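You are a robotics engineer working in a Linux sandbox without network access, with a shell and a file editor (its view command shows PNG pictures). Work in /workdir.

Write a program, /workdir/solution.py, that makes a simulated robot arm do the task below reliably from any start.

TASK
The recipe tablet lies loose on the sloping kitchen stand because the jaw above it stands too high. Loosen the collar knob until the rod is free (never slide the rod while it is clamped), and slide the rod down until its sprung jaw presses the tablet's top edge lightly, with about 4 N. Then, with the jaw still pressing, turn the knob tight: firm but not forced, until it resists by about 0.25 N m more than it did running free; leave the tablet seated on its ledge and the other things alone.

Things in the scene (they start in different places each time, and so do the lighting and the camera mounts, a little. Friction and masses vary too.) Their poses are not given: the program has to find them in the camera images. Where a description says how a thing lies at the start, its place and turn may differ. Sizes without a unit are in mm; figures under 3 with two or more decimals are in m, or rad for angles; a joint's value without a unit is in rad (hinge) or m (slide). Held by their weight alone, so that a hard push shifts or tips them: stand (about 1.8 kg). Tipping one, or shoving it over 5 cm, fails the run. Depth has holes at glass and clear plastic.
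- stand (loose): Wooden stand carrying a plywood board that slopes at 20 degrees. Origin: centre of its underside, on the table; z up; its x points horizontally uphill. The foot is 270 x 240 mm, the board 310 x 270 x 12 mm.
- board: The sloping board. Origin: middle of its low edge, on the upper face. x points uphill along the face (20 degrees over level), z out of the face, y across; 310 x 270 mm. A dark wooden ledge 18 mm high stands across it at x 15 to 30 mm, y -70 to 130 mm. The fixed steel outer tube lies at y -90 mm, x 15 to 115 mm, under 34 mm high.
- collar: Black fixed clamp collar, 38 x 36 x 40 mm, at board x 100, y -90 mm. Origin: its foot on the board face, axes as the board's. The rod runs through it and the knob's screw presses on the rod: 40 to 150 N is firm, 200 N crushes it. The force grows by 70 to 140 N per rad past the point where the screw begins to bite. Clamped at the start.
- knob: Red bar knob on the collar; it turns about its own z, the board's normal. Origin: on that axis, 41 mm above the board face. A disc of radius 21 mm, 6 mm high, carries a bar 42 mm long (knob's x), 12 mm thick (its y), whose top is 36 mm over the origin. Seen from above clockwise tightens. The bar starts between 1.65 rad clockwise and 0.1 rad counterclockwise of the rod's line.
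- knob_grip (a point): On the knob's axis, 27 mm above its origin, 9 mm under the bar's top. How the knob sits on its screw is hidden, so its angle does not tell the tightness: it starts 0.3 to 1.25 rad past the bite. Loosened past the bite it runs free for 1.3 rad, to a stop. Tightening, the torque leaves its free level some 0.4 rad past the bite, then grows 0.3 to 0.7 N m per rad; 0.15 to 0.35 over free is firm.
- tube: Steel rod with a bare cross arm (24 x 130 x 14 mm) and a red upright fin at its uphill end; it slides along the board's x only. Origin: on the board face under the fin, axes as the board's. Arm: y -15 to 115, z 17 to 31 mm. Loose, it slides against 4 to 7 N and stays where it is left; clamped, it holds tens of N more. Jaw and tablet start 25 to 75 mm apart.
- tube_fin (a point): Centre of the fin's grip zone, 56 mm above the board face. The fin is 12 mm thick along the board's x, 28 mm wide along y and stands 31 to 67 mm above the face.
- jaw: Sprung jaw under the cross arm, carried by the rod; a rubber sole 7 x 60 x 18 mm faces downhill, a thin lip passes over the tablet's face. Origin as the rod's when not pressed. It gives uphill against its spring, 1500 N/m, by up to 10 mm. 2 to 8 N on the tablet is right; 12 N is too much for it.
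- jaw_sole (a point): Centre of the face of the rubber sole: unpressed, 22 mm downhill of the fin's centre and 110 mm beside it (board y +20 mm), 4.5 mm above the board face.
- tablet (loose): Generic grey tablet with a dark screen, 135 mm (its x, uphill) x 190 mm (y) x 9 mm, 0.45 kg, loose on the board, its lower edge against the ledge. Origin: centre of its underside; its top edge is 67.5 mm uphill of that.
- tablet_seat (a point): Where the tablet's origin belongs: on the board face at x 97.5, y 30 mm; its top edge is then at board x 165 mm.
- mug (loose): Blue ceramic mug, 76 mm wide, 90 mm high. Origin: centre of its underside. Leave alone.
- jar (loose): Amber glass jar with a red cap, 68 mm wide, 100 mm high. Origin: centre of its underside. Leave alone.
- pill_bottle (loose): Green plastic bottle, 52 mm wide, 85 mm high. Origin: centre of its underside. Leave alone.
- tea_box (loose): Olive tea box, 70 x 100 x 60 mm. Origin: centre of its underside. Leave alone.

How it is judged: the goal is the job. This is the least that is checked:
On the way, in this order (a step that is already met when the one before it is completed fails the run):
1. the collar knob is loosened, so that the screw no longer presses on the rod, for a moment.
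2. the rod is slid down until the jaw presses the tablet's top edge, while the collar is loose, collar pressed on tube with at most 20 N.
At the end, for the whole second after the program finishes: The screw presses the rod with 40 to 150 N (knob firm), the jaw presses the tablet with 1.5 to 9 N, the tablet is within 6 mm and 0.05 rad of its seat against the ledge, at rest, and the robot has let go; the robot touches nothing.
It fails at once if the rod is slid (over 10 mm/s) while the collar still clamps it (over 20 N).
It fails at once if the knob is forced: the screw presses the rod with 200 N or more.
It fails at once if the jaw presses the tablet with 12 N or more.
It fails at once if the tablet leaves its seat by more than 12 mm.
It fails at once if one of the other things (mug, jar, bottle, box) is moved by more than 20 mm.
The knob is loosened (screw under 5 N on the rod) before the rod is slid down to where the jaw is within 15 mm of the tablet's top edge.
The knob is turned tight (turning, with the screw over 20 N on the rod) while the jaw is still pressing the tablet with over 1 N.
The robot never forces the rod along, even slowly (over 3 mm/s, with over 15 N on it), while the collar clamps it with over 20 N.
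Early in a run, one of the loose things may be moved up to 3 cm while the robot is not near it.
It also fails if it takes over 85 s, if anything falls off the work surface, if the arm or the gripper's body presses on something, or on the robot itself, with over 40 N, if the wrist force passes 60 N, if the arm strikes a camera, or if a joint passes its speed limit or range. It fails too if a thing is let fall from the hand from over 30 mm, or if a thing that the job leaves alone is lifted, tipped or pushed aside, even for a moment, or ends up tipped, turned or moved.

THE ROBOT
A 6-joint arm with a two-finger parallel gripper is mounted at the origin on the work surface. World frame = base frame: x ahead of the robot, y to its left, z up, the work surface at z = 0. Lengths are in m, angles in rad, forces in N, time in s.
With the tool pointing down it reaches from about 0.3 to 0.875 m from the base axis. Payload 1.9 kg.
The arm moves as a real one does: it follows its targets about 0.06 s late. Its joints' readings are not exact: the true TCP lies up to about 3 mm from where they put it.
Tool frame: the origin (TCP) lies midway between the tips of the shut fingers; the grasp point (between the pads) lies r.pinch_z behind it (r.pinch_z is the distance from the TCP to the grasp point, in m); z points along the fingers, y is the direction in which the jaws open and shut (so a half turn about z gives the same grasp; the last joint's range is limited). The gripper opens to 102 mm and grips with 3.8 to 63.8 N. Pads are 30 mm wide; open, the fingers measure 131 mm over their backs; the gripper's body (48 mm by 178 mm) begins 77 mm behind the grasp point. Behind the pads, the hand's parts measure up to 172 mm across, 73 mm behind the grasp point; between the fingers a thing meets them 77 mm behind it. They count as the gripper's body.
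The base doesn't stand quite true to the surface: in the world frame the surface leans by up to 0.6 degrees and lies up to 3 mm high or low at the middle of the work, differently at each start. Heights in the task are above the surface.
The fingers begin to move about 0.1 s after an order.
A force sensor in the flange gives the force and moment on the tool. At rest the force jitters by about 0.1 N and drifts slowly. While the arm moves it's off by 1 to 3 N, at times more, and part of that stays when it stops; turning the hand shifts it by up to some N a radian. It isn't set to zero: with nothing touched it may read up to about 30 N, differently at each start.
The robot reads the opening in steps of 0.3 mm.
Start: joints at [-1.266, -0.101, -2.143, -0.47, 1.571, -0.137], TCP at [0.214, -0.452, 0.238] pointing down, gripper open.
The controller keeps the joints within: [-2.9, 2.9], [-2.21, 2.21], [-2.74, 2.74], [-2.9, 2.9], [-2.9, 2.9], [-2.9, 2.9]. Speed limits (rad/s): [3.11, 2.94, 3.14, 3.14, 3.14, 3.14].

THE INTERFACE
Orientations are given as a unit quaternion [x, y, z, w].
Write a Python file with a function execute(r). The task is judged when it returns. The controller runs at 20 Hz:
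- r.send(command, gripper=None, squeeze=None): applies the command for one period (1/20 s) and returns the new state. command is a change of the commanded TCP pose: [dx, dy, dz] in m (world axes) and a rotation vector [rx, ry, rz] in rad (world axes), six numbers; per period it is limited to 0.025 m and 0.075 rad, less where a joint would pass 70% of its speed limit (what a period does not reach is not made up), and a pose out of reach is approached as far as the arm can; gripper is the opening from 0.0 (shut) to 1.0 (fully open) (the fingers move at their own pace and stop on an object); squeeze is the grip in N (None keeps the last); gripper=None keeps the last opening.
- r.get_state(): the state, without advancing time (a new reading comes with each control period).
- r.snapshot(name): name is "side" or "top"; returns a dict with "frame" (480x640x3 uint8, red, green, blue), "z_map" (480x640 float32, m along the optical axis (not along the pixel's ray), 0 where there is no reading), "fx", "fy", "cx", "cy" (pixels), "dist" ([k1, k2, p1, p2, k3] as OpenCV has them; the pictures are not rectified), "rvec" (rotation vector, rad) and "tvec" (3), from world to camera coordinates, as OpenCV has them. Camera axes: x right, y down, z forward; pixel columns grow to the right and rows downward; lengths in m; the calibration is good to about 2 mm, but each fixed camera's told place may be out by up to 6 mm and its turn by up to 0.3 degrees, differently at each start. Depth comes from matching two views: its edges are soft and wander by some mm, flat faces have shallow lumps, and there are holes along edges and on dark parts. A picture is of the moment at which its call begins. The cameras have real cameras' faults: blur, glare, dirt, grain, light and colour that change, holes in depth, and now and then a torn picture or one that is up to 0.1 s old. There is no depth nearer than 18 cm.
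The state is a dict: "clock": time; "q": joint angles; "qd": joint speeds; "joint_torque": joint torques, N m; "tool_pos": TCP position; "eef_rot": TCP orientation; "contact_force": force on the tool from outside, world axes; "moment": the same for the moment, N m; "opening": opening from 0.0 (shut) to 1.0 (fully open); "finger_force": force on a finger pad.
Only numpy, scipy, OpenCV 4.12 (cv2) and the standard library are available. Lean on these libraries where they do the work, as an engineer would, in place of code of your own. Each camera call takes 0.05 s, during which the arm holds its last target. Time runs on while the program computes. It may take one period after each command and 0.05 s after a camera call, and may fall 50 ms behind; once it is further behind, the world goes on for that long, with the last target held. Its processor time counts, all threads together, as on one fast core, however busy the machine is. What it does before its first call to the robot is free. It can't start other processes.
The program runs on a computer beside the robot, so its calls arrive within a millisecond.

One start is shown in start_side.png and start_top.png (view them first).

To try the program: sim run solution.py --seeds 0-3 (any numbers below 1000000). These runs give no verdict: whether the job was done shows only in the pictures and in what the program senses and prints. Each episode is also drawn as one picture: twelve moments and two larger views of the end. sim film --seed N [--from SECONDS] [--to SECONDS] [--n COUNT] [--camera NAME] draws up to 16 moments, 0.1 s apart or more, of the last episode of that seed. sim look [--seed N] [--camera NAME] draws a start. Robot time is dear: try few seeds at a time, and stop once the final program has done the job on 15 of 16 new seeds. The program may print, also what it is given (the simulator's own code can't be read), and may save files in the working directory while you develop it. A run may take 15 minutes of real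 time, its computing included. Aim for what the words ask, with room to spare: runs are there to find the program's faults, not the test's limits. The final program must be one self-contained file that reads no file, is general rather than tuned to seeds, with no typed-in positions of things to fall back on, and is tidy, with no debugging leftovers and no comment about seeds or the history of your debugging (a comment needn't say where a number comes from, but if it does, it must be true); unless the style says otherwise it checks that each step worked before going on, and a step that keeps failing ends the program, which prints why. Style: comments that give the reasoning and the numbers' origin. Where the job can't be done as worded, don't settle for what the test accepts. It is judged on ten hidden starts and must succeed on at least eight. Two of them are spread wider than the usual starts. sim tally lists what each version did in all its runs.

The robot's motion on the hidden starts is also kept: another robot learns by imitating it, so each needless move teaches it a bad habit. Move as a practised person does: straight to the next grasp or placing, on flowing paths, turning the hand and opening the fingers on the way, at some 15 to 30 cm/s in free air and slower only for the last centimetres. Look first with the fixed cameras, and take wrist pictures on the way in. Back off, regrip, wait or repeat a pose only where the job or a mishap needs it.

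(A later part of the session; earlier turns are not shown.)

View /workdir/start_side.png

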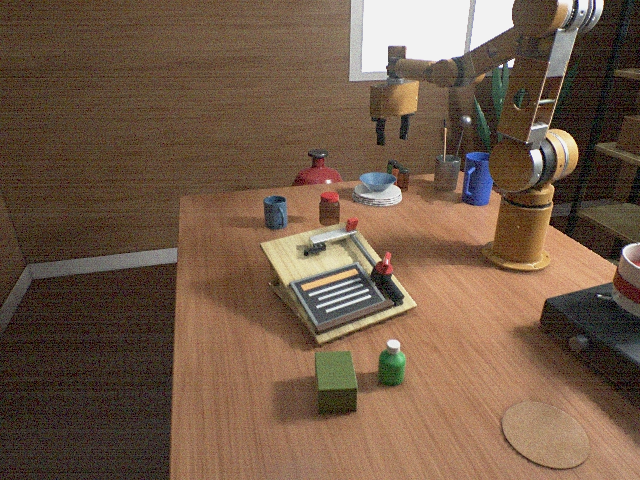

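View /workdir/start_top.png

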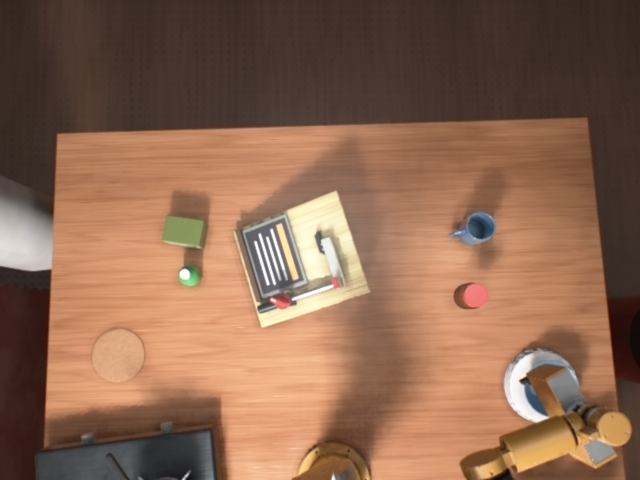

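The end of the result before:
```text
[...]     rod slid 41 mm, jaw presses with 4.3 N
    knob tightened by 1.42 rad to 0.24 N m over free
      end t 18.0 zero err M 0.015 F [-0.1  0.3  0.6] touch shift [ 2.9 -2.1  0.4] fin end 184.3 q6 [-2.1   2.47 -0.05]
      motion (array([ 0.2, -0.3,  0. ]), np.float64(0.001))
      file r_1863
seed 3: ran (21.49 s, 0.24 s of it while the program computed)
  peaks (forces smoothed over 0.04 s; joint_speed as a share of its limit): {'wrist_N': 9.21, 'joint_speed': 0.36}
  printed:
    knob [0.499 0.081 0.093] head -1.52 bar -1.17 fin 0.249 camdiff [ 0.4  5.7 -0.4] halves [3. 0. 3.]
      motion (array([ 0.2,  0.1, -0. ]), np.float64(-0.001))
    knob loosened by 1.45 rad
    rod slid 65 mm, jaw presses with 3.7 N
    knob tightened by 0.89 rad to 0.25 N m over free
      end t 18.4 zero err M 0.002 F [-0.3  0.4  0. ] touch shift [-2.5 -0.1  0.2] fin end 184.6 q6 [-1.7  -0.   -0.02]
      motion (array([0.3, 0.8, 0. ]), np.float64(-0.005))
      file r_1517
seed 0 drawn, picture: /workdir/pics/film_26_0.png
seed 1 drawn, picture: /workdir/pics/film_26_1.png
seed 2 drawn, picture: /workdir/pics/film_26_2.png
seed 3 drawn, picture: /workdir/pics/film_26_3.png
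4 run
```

```bash
cd /workdir; python3 plot.py data/r_1262.pkl pics/p0.png; python3 plot.py data/r_1863.pkl pics/p1.png
```

View /workdir/pics/p0.png

View /workdir/pics/p1.png

View /workdir/pics/film_26_1.png

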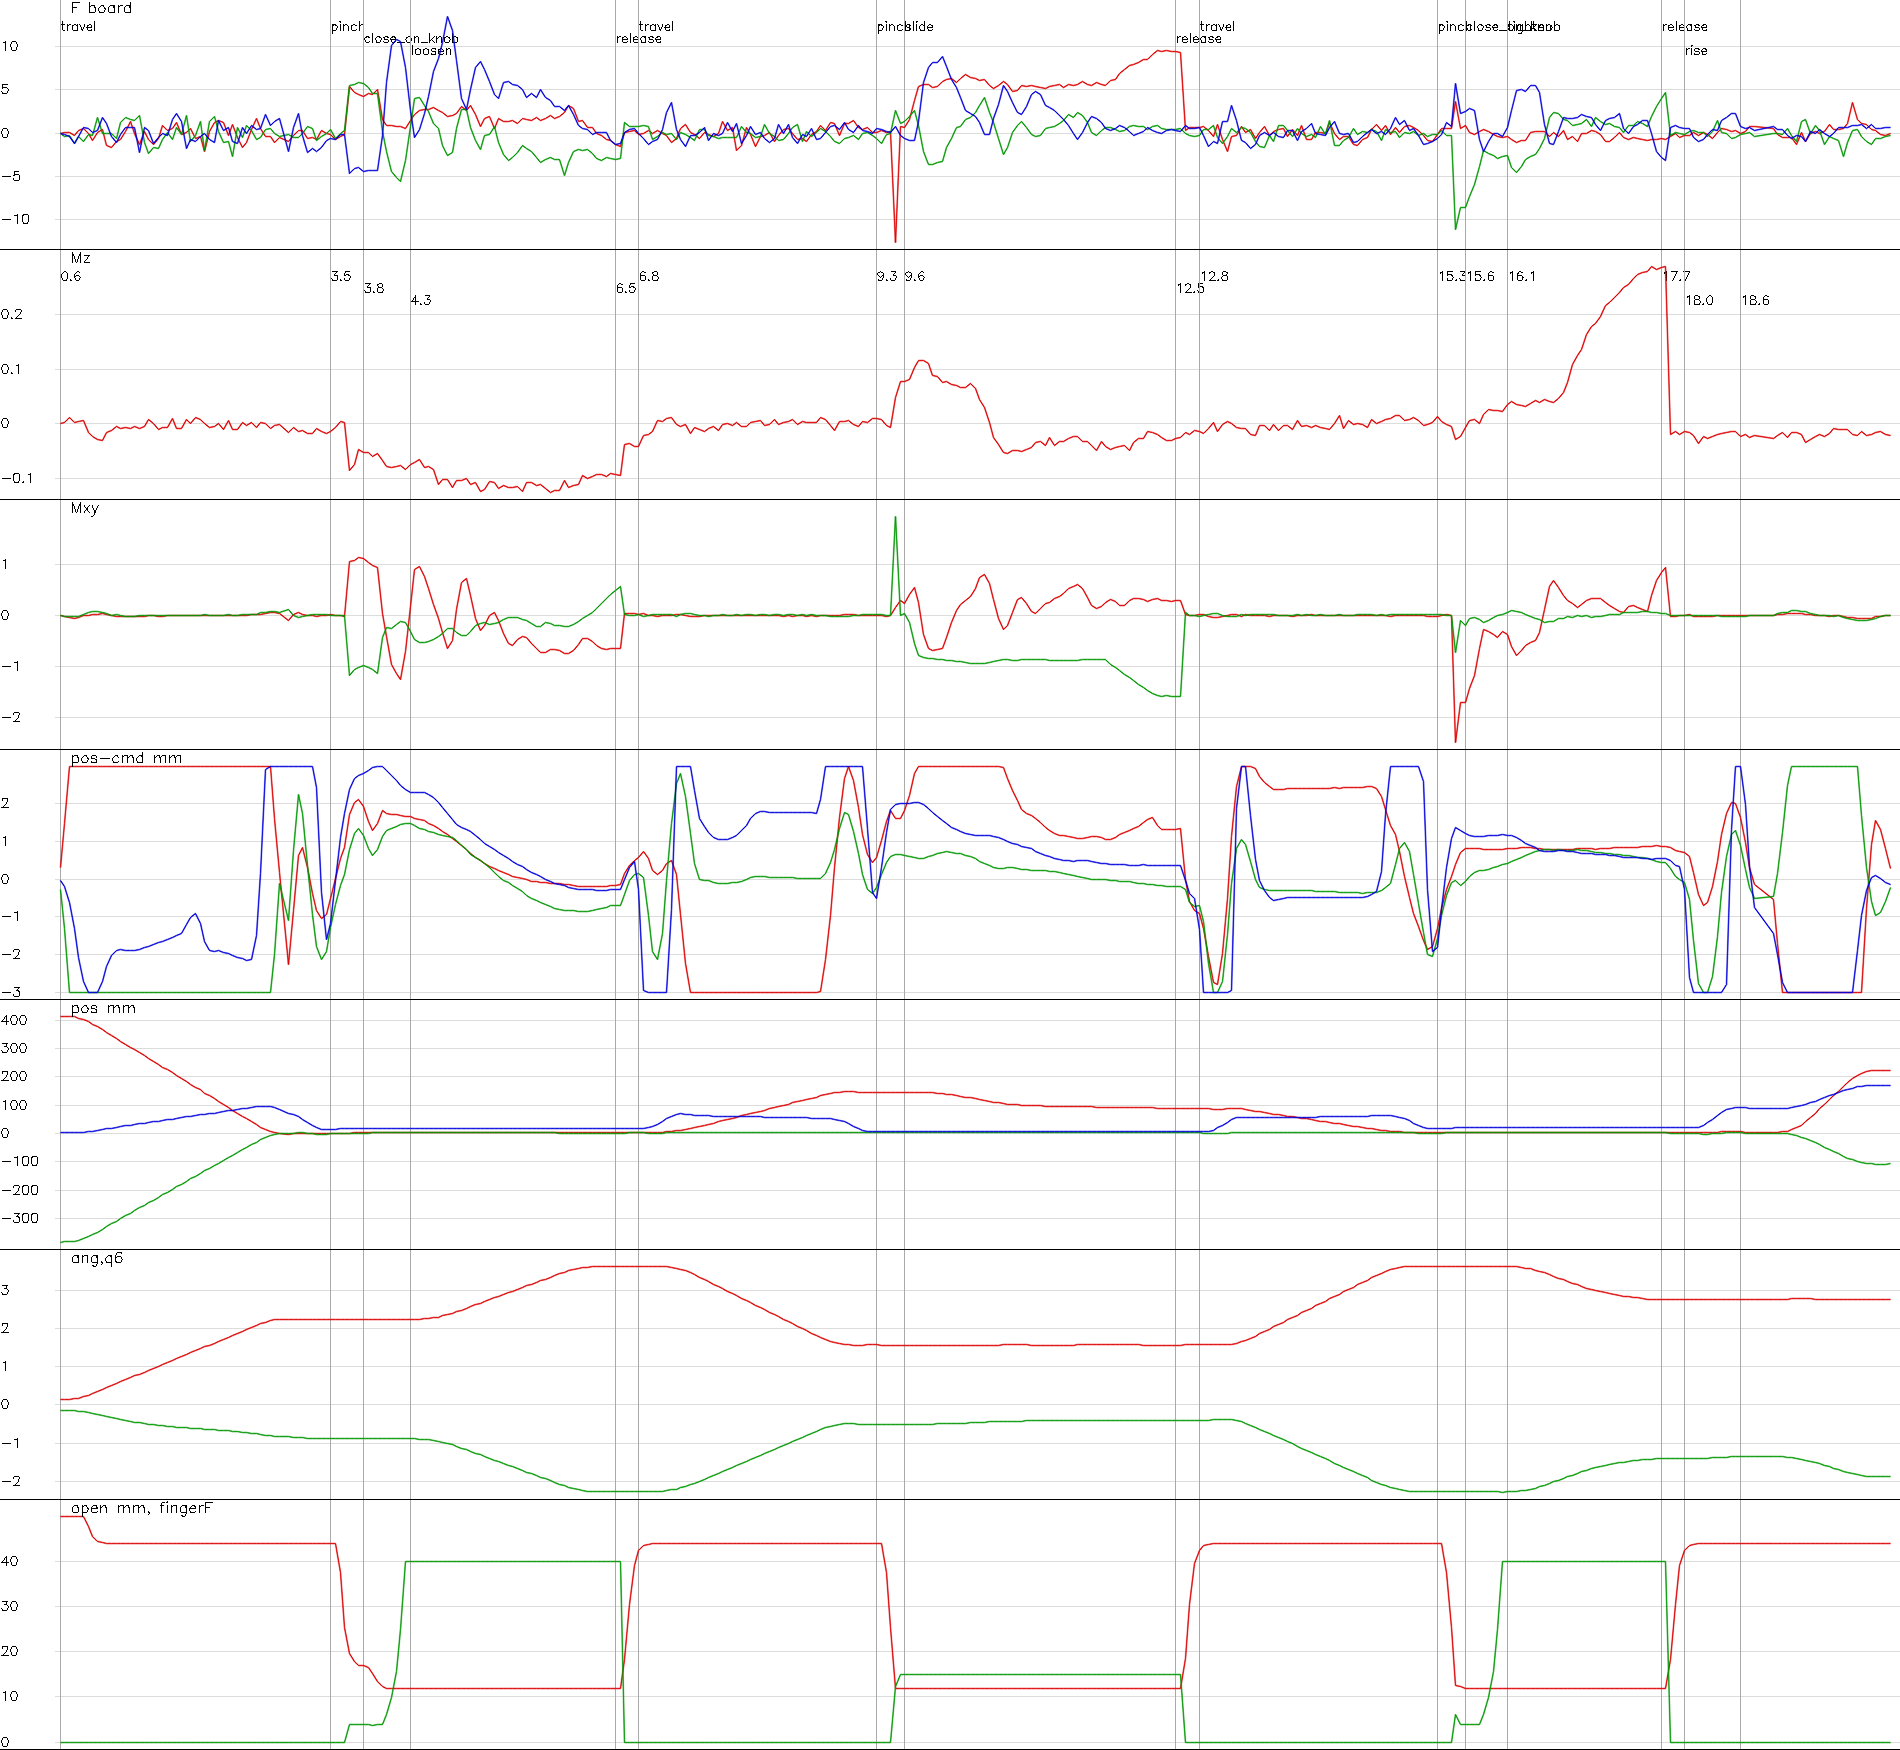

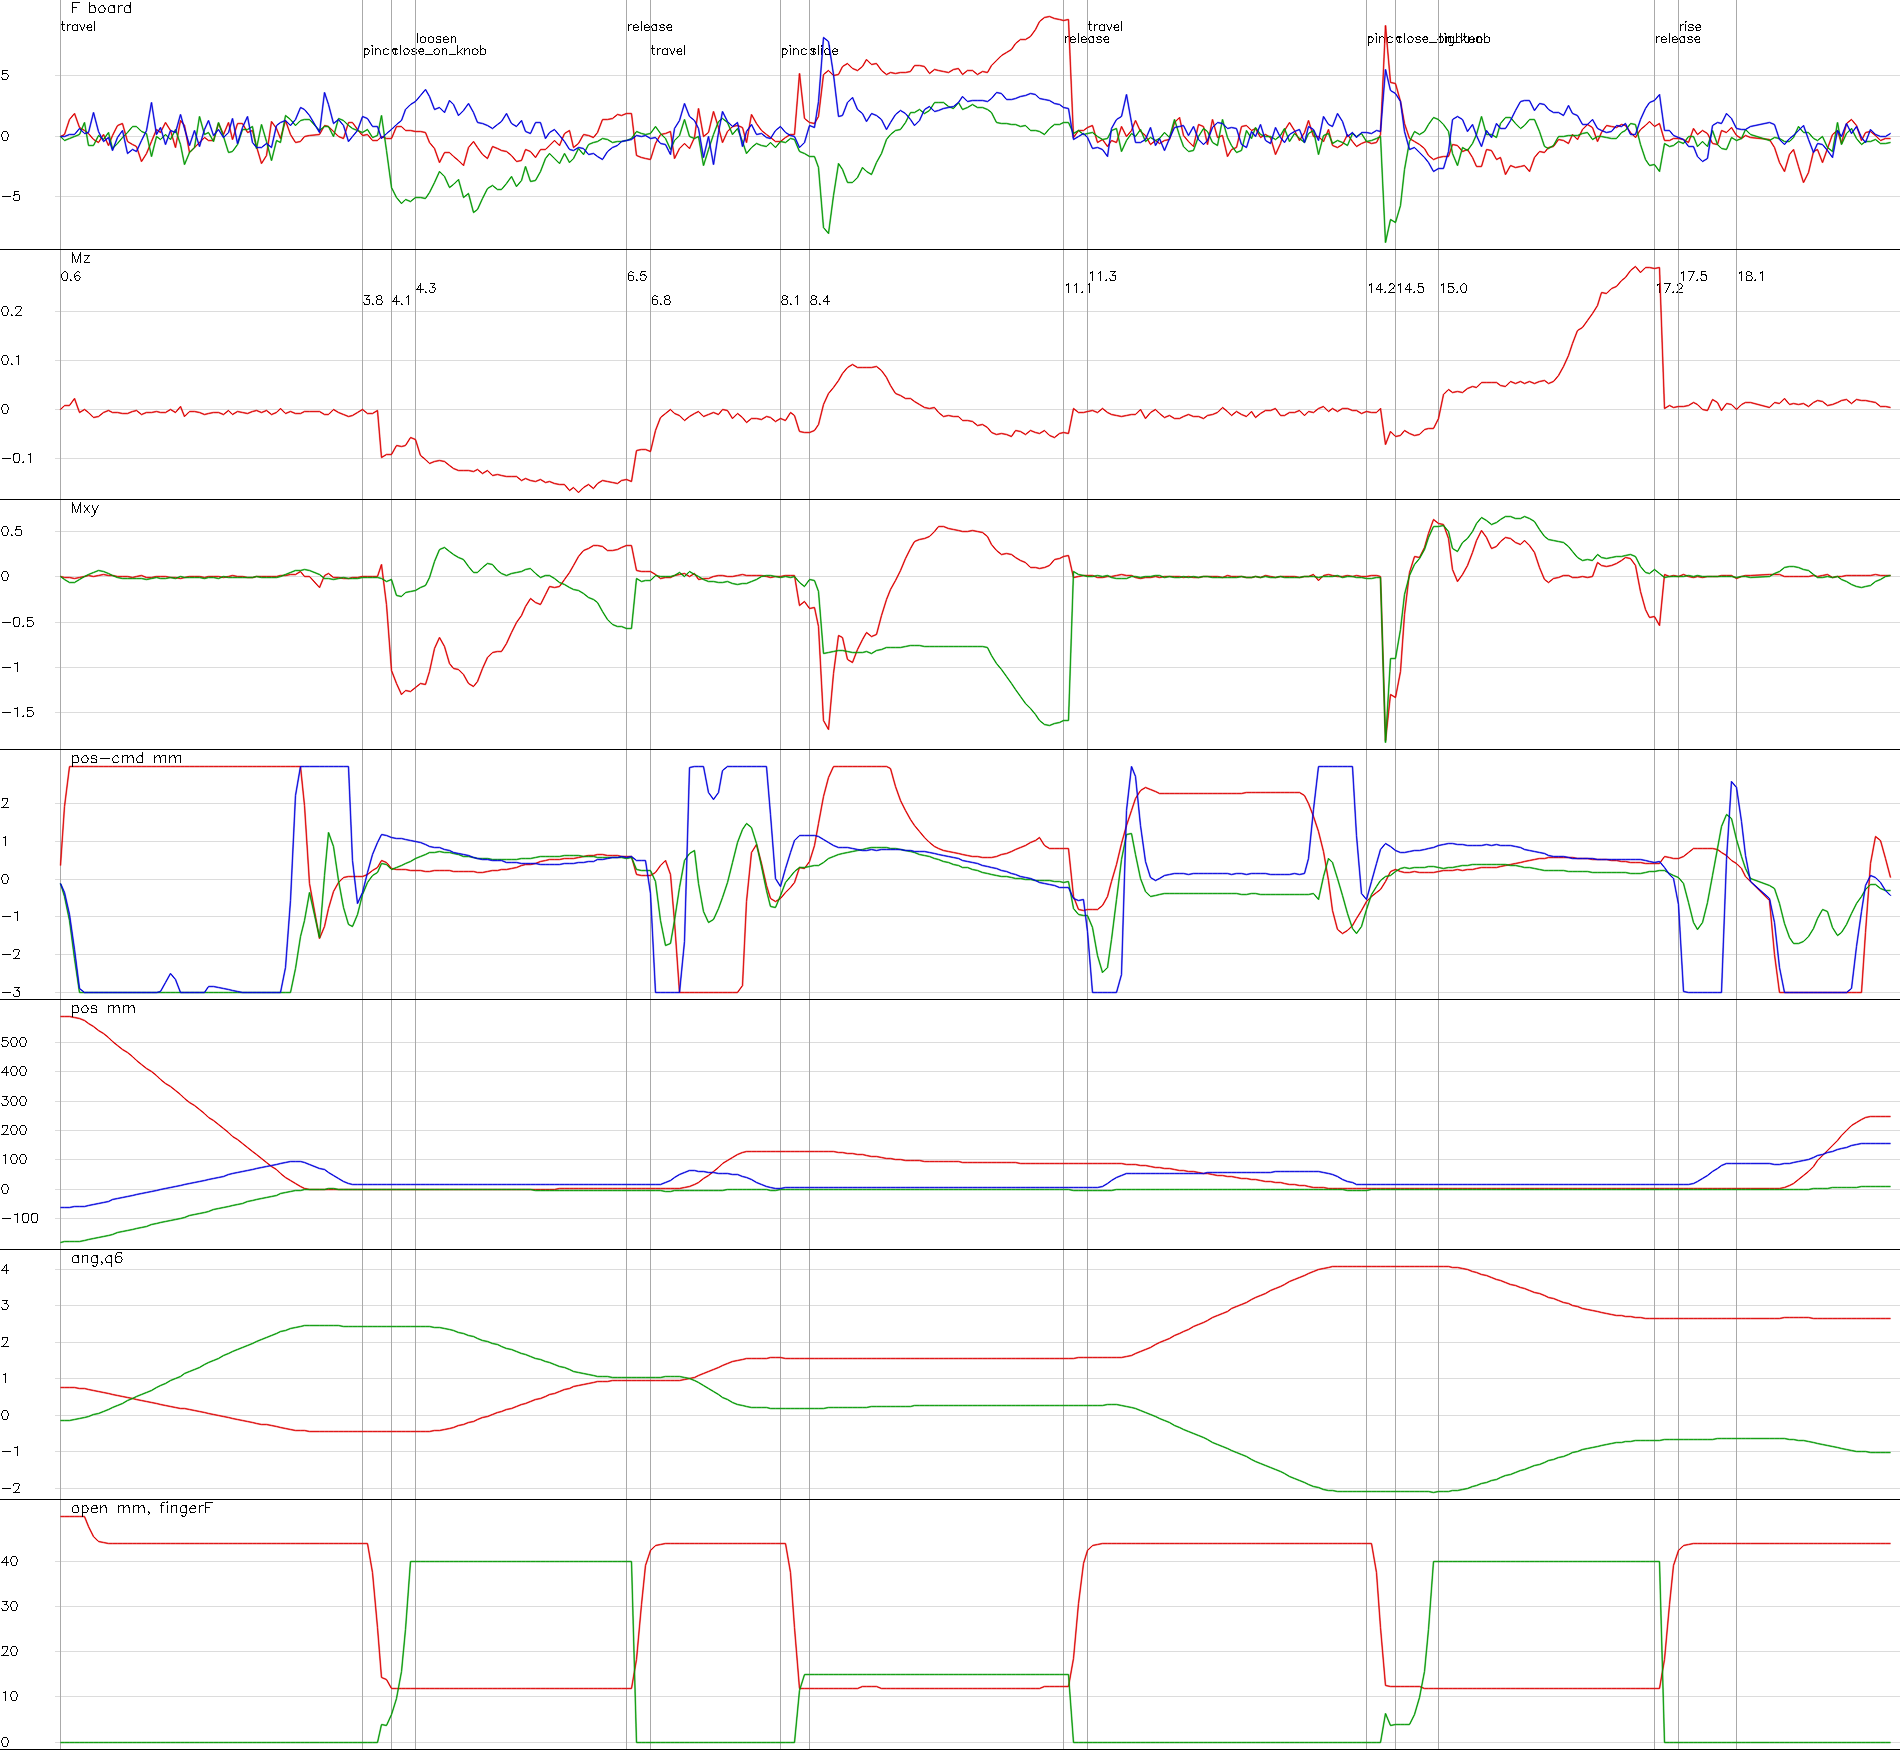

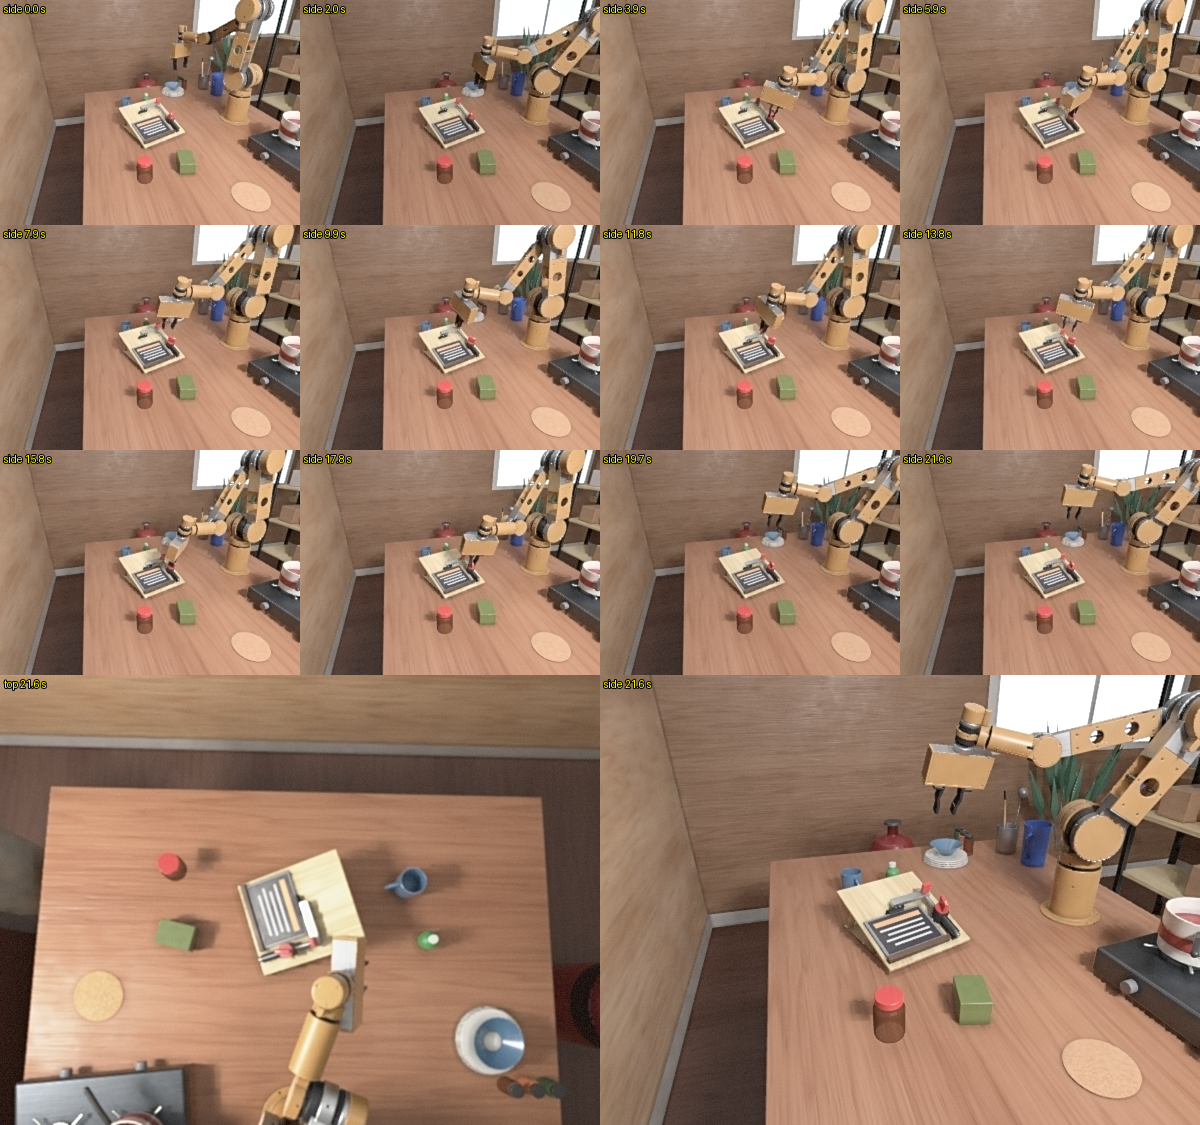

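```bash
cd /workdir; cat > knob_tail.py <<'E'

import pickle
def execute(r):
    j=Job(r); a,s=j.arm,j.scene; b=s.board; bar0=s.bar
    h=0 if a.last_joint(a.grasp_pose(b,KNOB_GRIP,bar0))<2.8 else np.pi
    # learn the offset in the air over the whole span
    g=a.grasp_pose(b,KNOB_GRIP,bar0+h); lim=min(2.7,a.last_joint(g)+2.75)
    up=g.copy(); up[:3]+=0.05*b.normal; up[6]+=lim
    a.travel(up,b.normal,0,0.04)
    j.grasp(KNOB_GRIP,bar0+h,j.close_on_knob)
    L=[]
    def turn(d):
        j.turn_knob(d); X=Rotation.from_quat(a.state['eef_rot']).apply([1,0,0])@b.axes
        L.append((s.bar,bar0+(np.arctan2(X[1],X[0])-h-bar0+0.5)%(2*np.pi)-0.5,a.moment@b.normal)); return L[-1][2]
    for i in range(140):
        if (turn(0.02)<-0.25 and i>60) or s.bar-bar0>lim: break
    for i in range(170):
        if turn(-0.02)>0.30: break
    for i in range(50): turn(0.02)
    a.release(); a.rise(b.normal,.06)
    pickle.dump((bar0,np.array(L)),open('/workdir/data/k_%d.pkl'%round(-b.heading*1000),'wb')); print(bar0,h,lim)
E
cat solution.py knob_tail.py > knob.py; sim run knob.py --seeds 0-3
cat > pk.py <<'E'
import pickle,glob,cv2,numpy as np
ims=[]
for fn in sorted(glob.glob('data/k_*.pkl')):
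    b,L=pickle.load(open(fn,'rb')); im=np.full((400,1500,3),255,'u1')
    X=lambda a:((a+1.7)*350); Y=lambda m:(200-m*500)
    for a in np.arange(-1.6,2.6,.2): cv2.line(im,(int(X(a)),0),(int(X(a)),400),(220,)*3); cv2.putText(im,'%.1f'%a,(int(X(a)),390),0,.45,(0,0,0))
    for m in np.arange(-.3,.4,.1): cv2.line(im,(0,int(Y(m))),(1500,int(Y(m))),(220,)*3); cv2.putText(im,'%.1f'%m,(0,int(Y(m))),0,.45,(0,0,0))
    cv2.line(im,(int(X(b)),0),(int(X(b)),400),(0,160,0),2); cv2.putText(im,fn,(60,20),0,.6,(0,0,0))
    cv2.polylines(im,[np.c_[X(L[:,1]),Y(L[:,2])].astype(np.int32)],False,(0,0,200),1,cv2.LINE_AA); ims.append(im)
cv2.imwrite('pics/k.png',np.vstack(ims))
E
python3 pk.py
```

View /workdir/pics/k.png

```text
seed 0: ran (20.98 s, 0.23 s of it while the program computed)
  peaks (forces smoothed over 0.04 s; joint_speed as a share of its limit): {'wrist_N': 9.19, 'joint_speed': 0.39}
  printed:
    -0.0028007210653655415 0 2.7
seed 1: ran (23.28 s, 0.23 s of it while the program computed)
  peaks (forces smoothed over 0.04 s; joint_speed as a share of its limit): {'wrist_N': 12.25, 'joint_speed': 0.39}
  printed:
    -0.9556057077174538 0 2.7
seed 2: ran (21.52 s, 0.28 s of it while the program computed)
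  peaks (forces smoothed over 0.04 s; joint_speed as a share of its limit): {'wrist_N': 9.28, 'joint_speed': 0.39}
  printed:
    -0.503106925532738 0 2.7
seed 3: ran (24.19 s, 0.24 s of it while the program computed)
  peaks (forces smoothed over 0.04 s; joint_speed as a share of its limit): {'wrist_N': 8.68, 'joint_speed': 0.39}
  printed:
    -1.1670073420889653 3.141592653589793 2.4779483469704267
seed 0 drawn, picture: /workdir/pics/film_30_0.png
seed 1 drawn, picture: /workdir/pics/film_30_1.png
seed 2 drawn, picture: /workdir/pics/film_30_2.png
seed 3 drawn, picture: /workdir/pics/film_30_3.png
4 run
```

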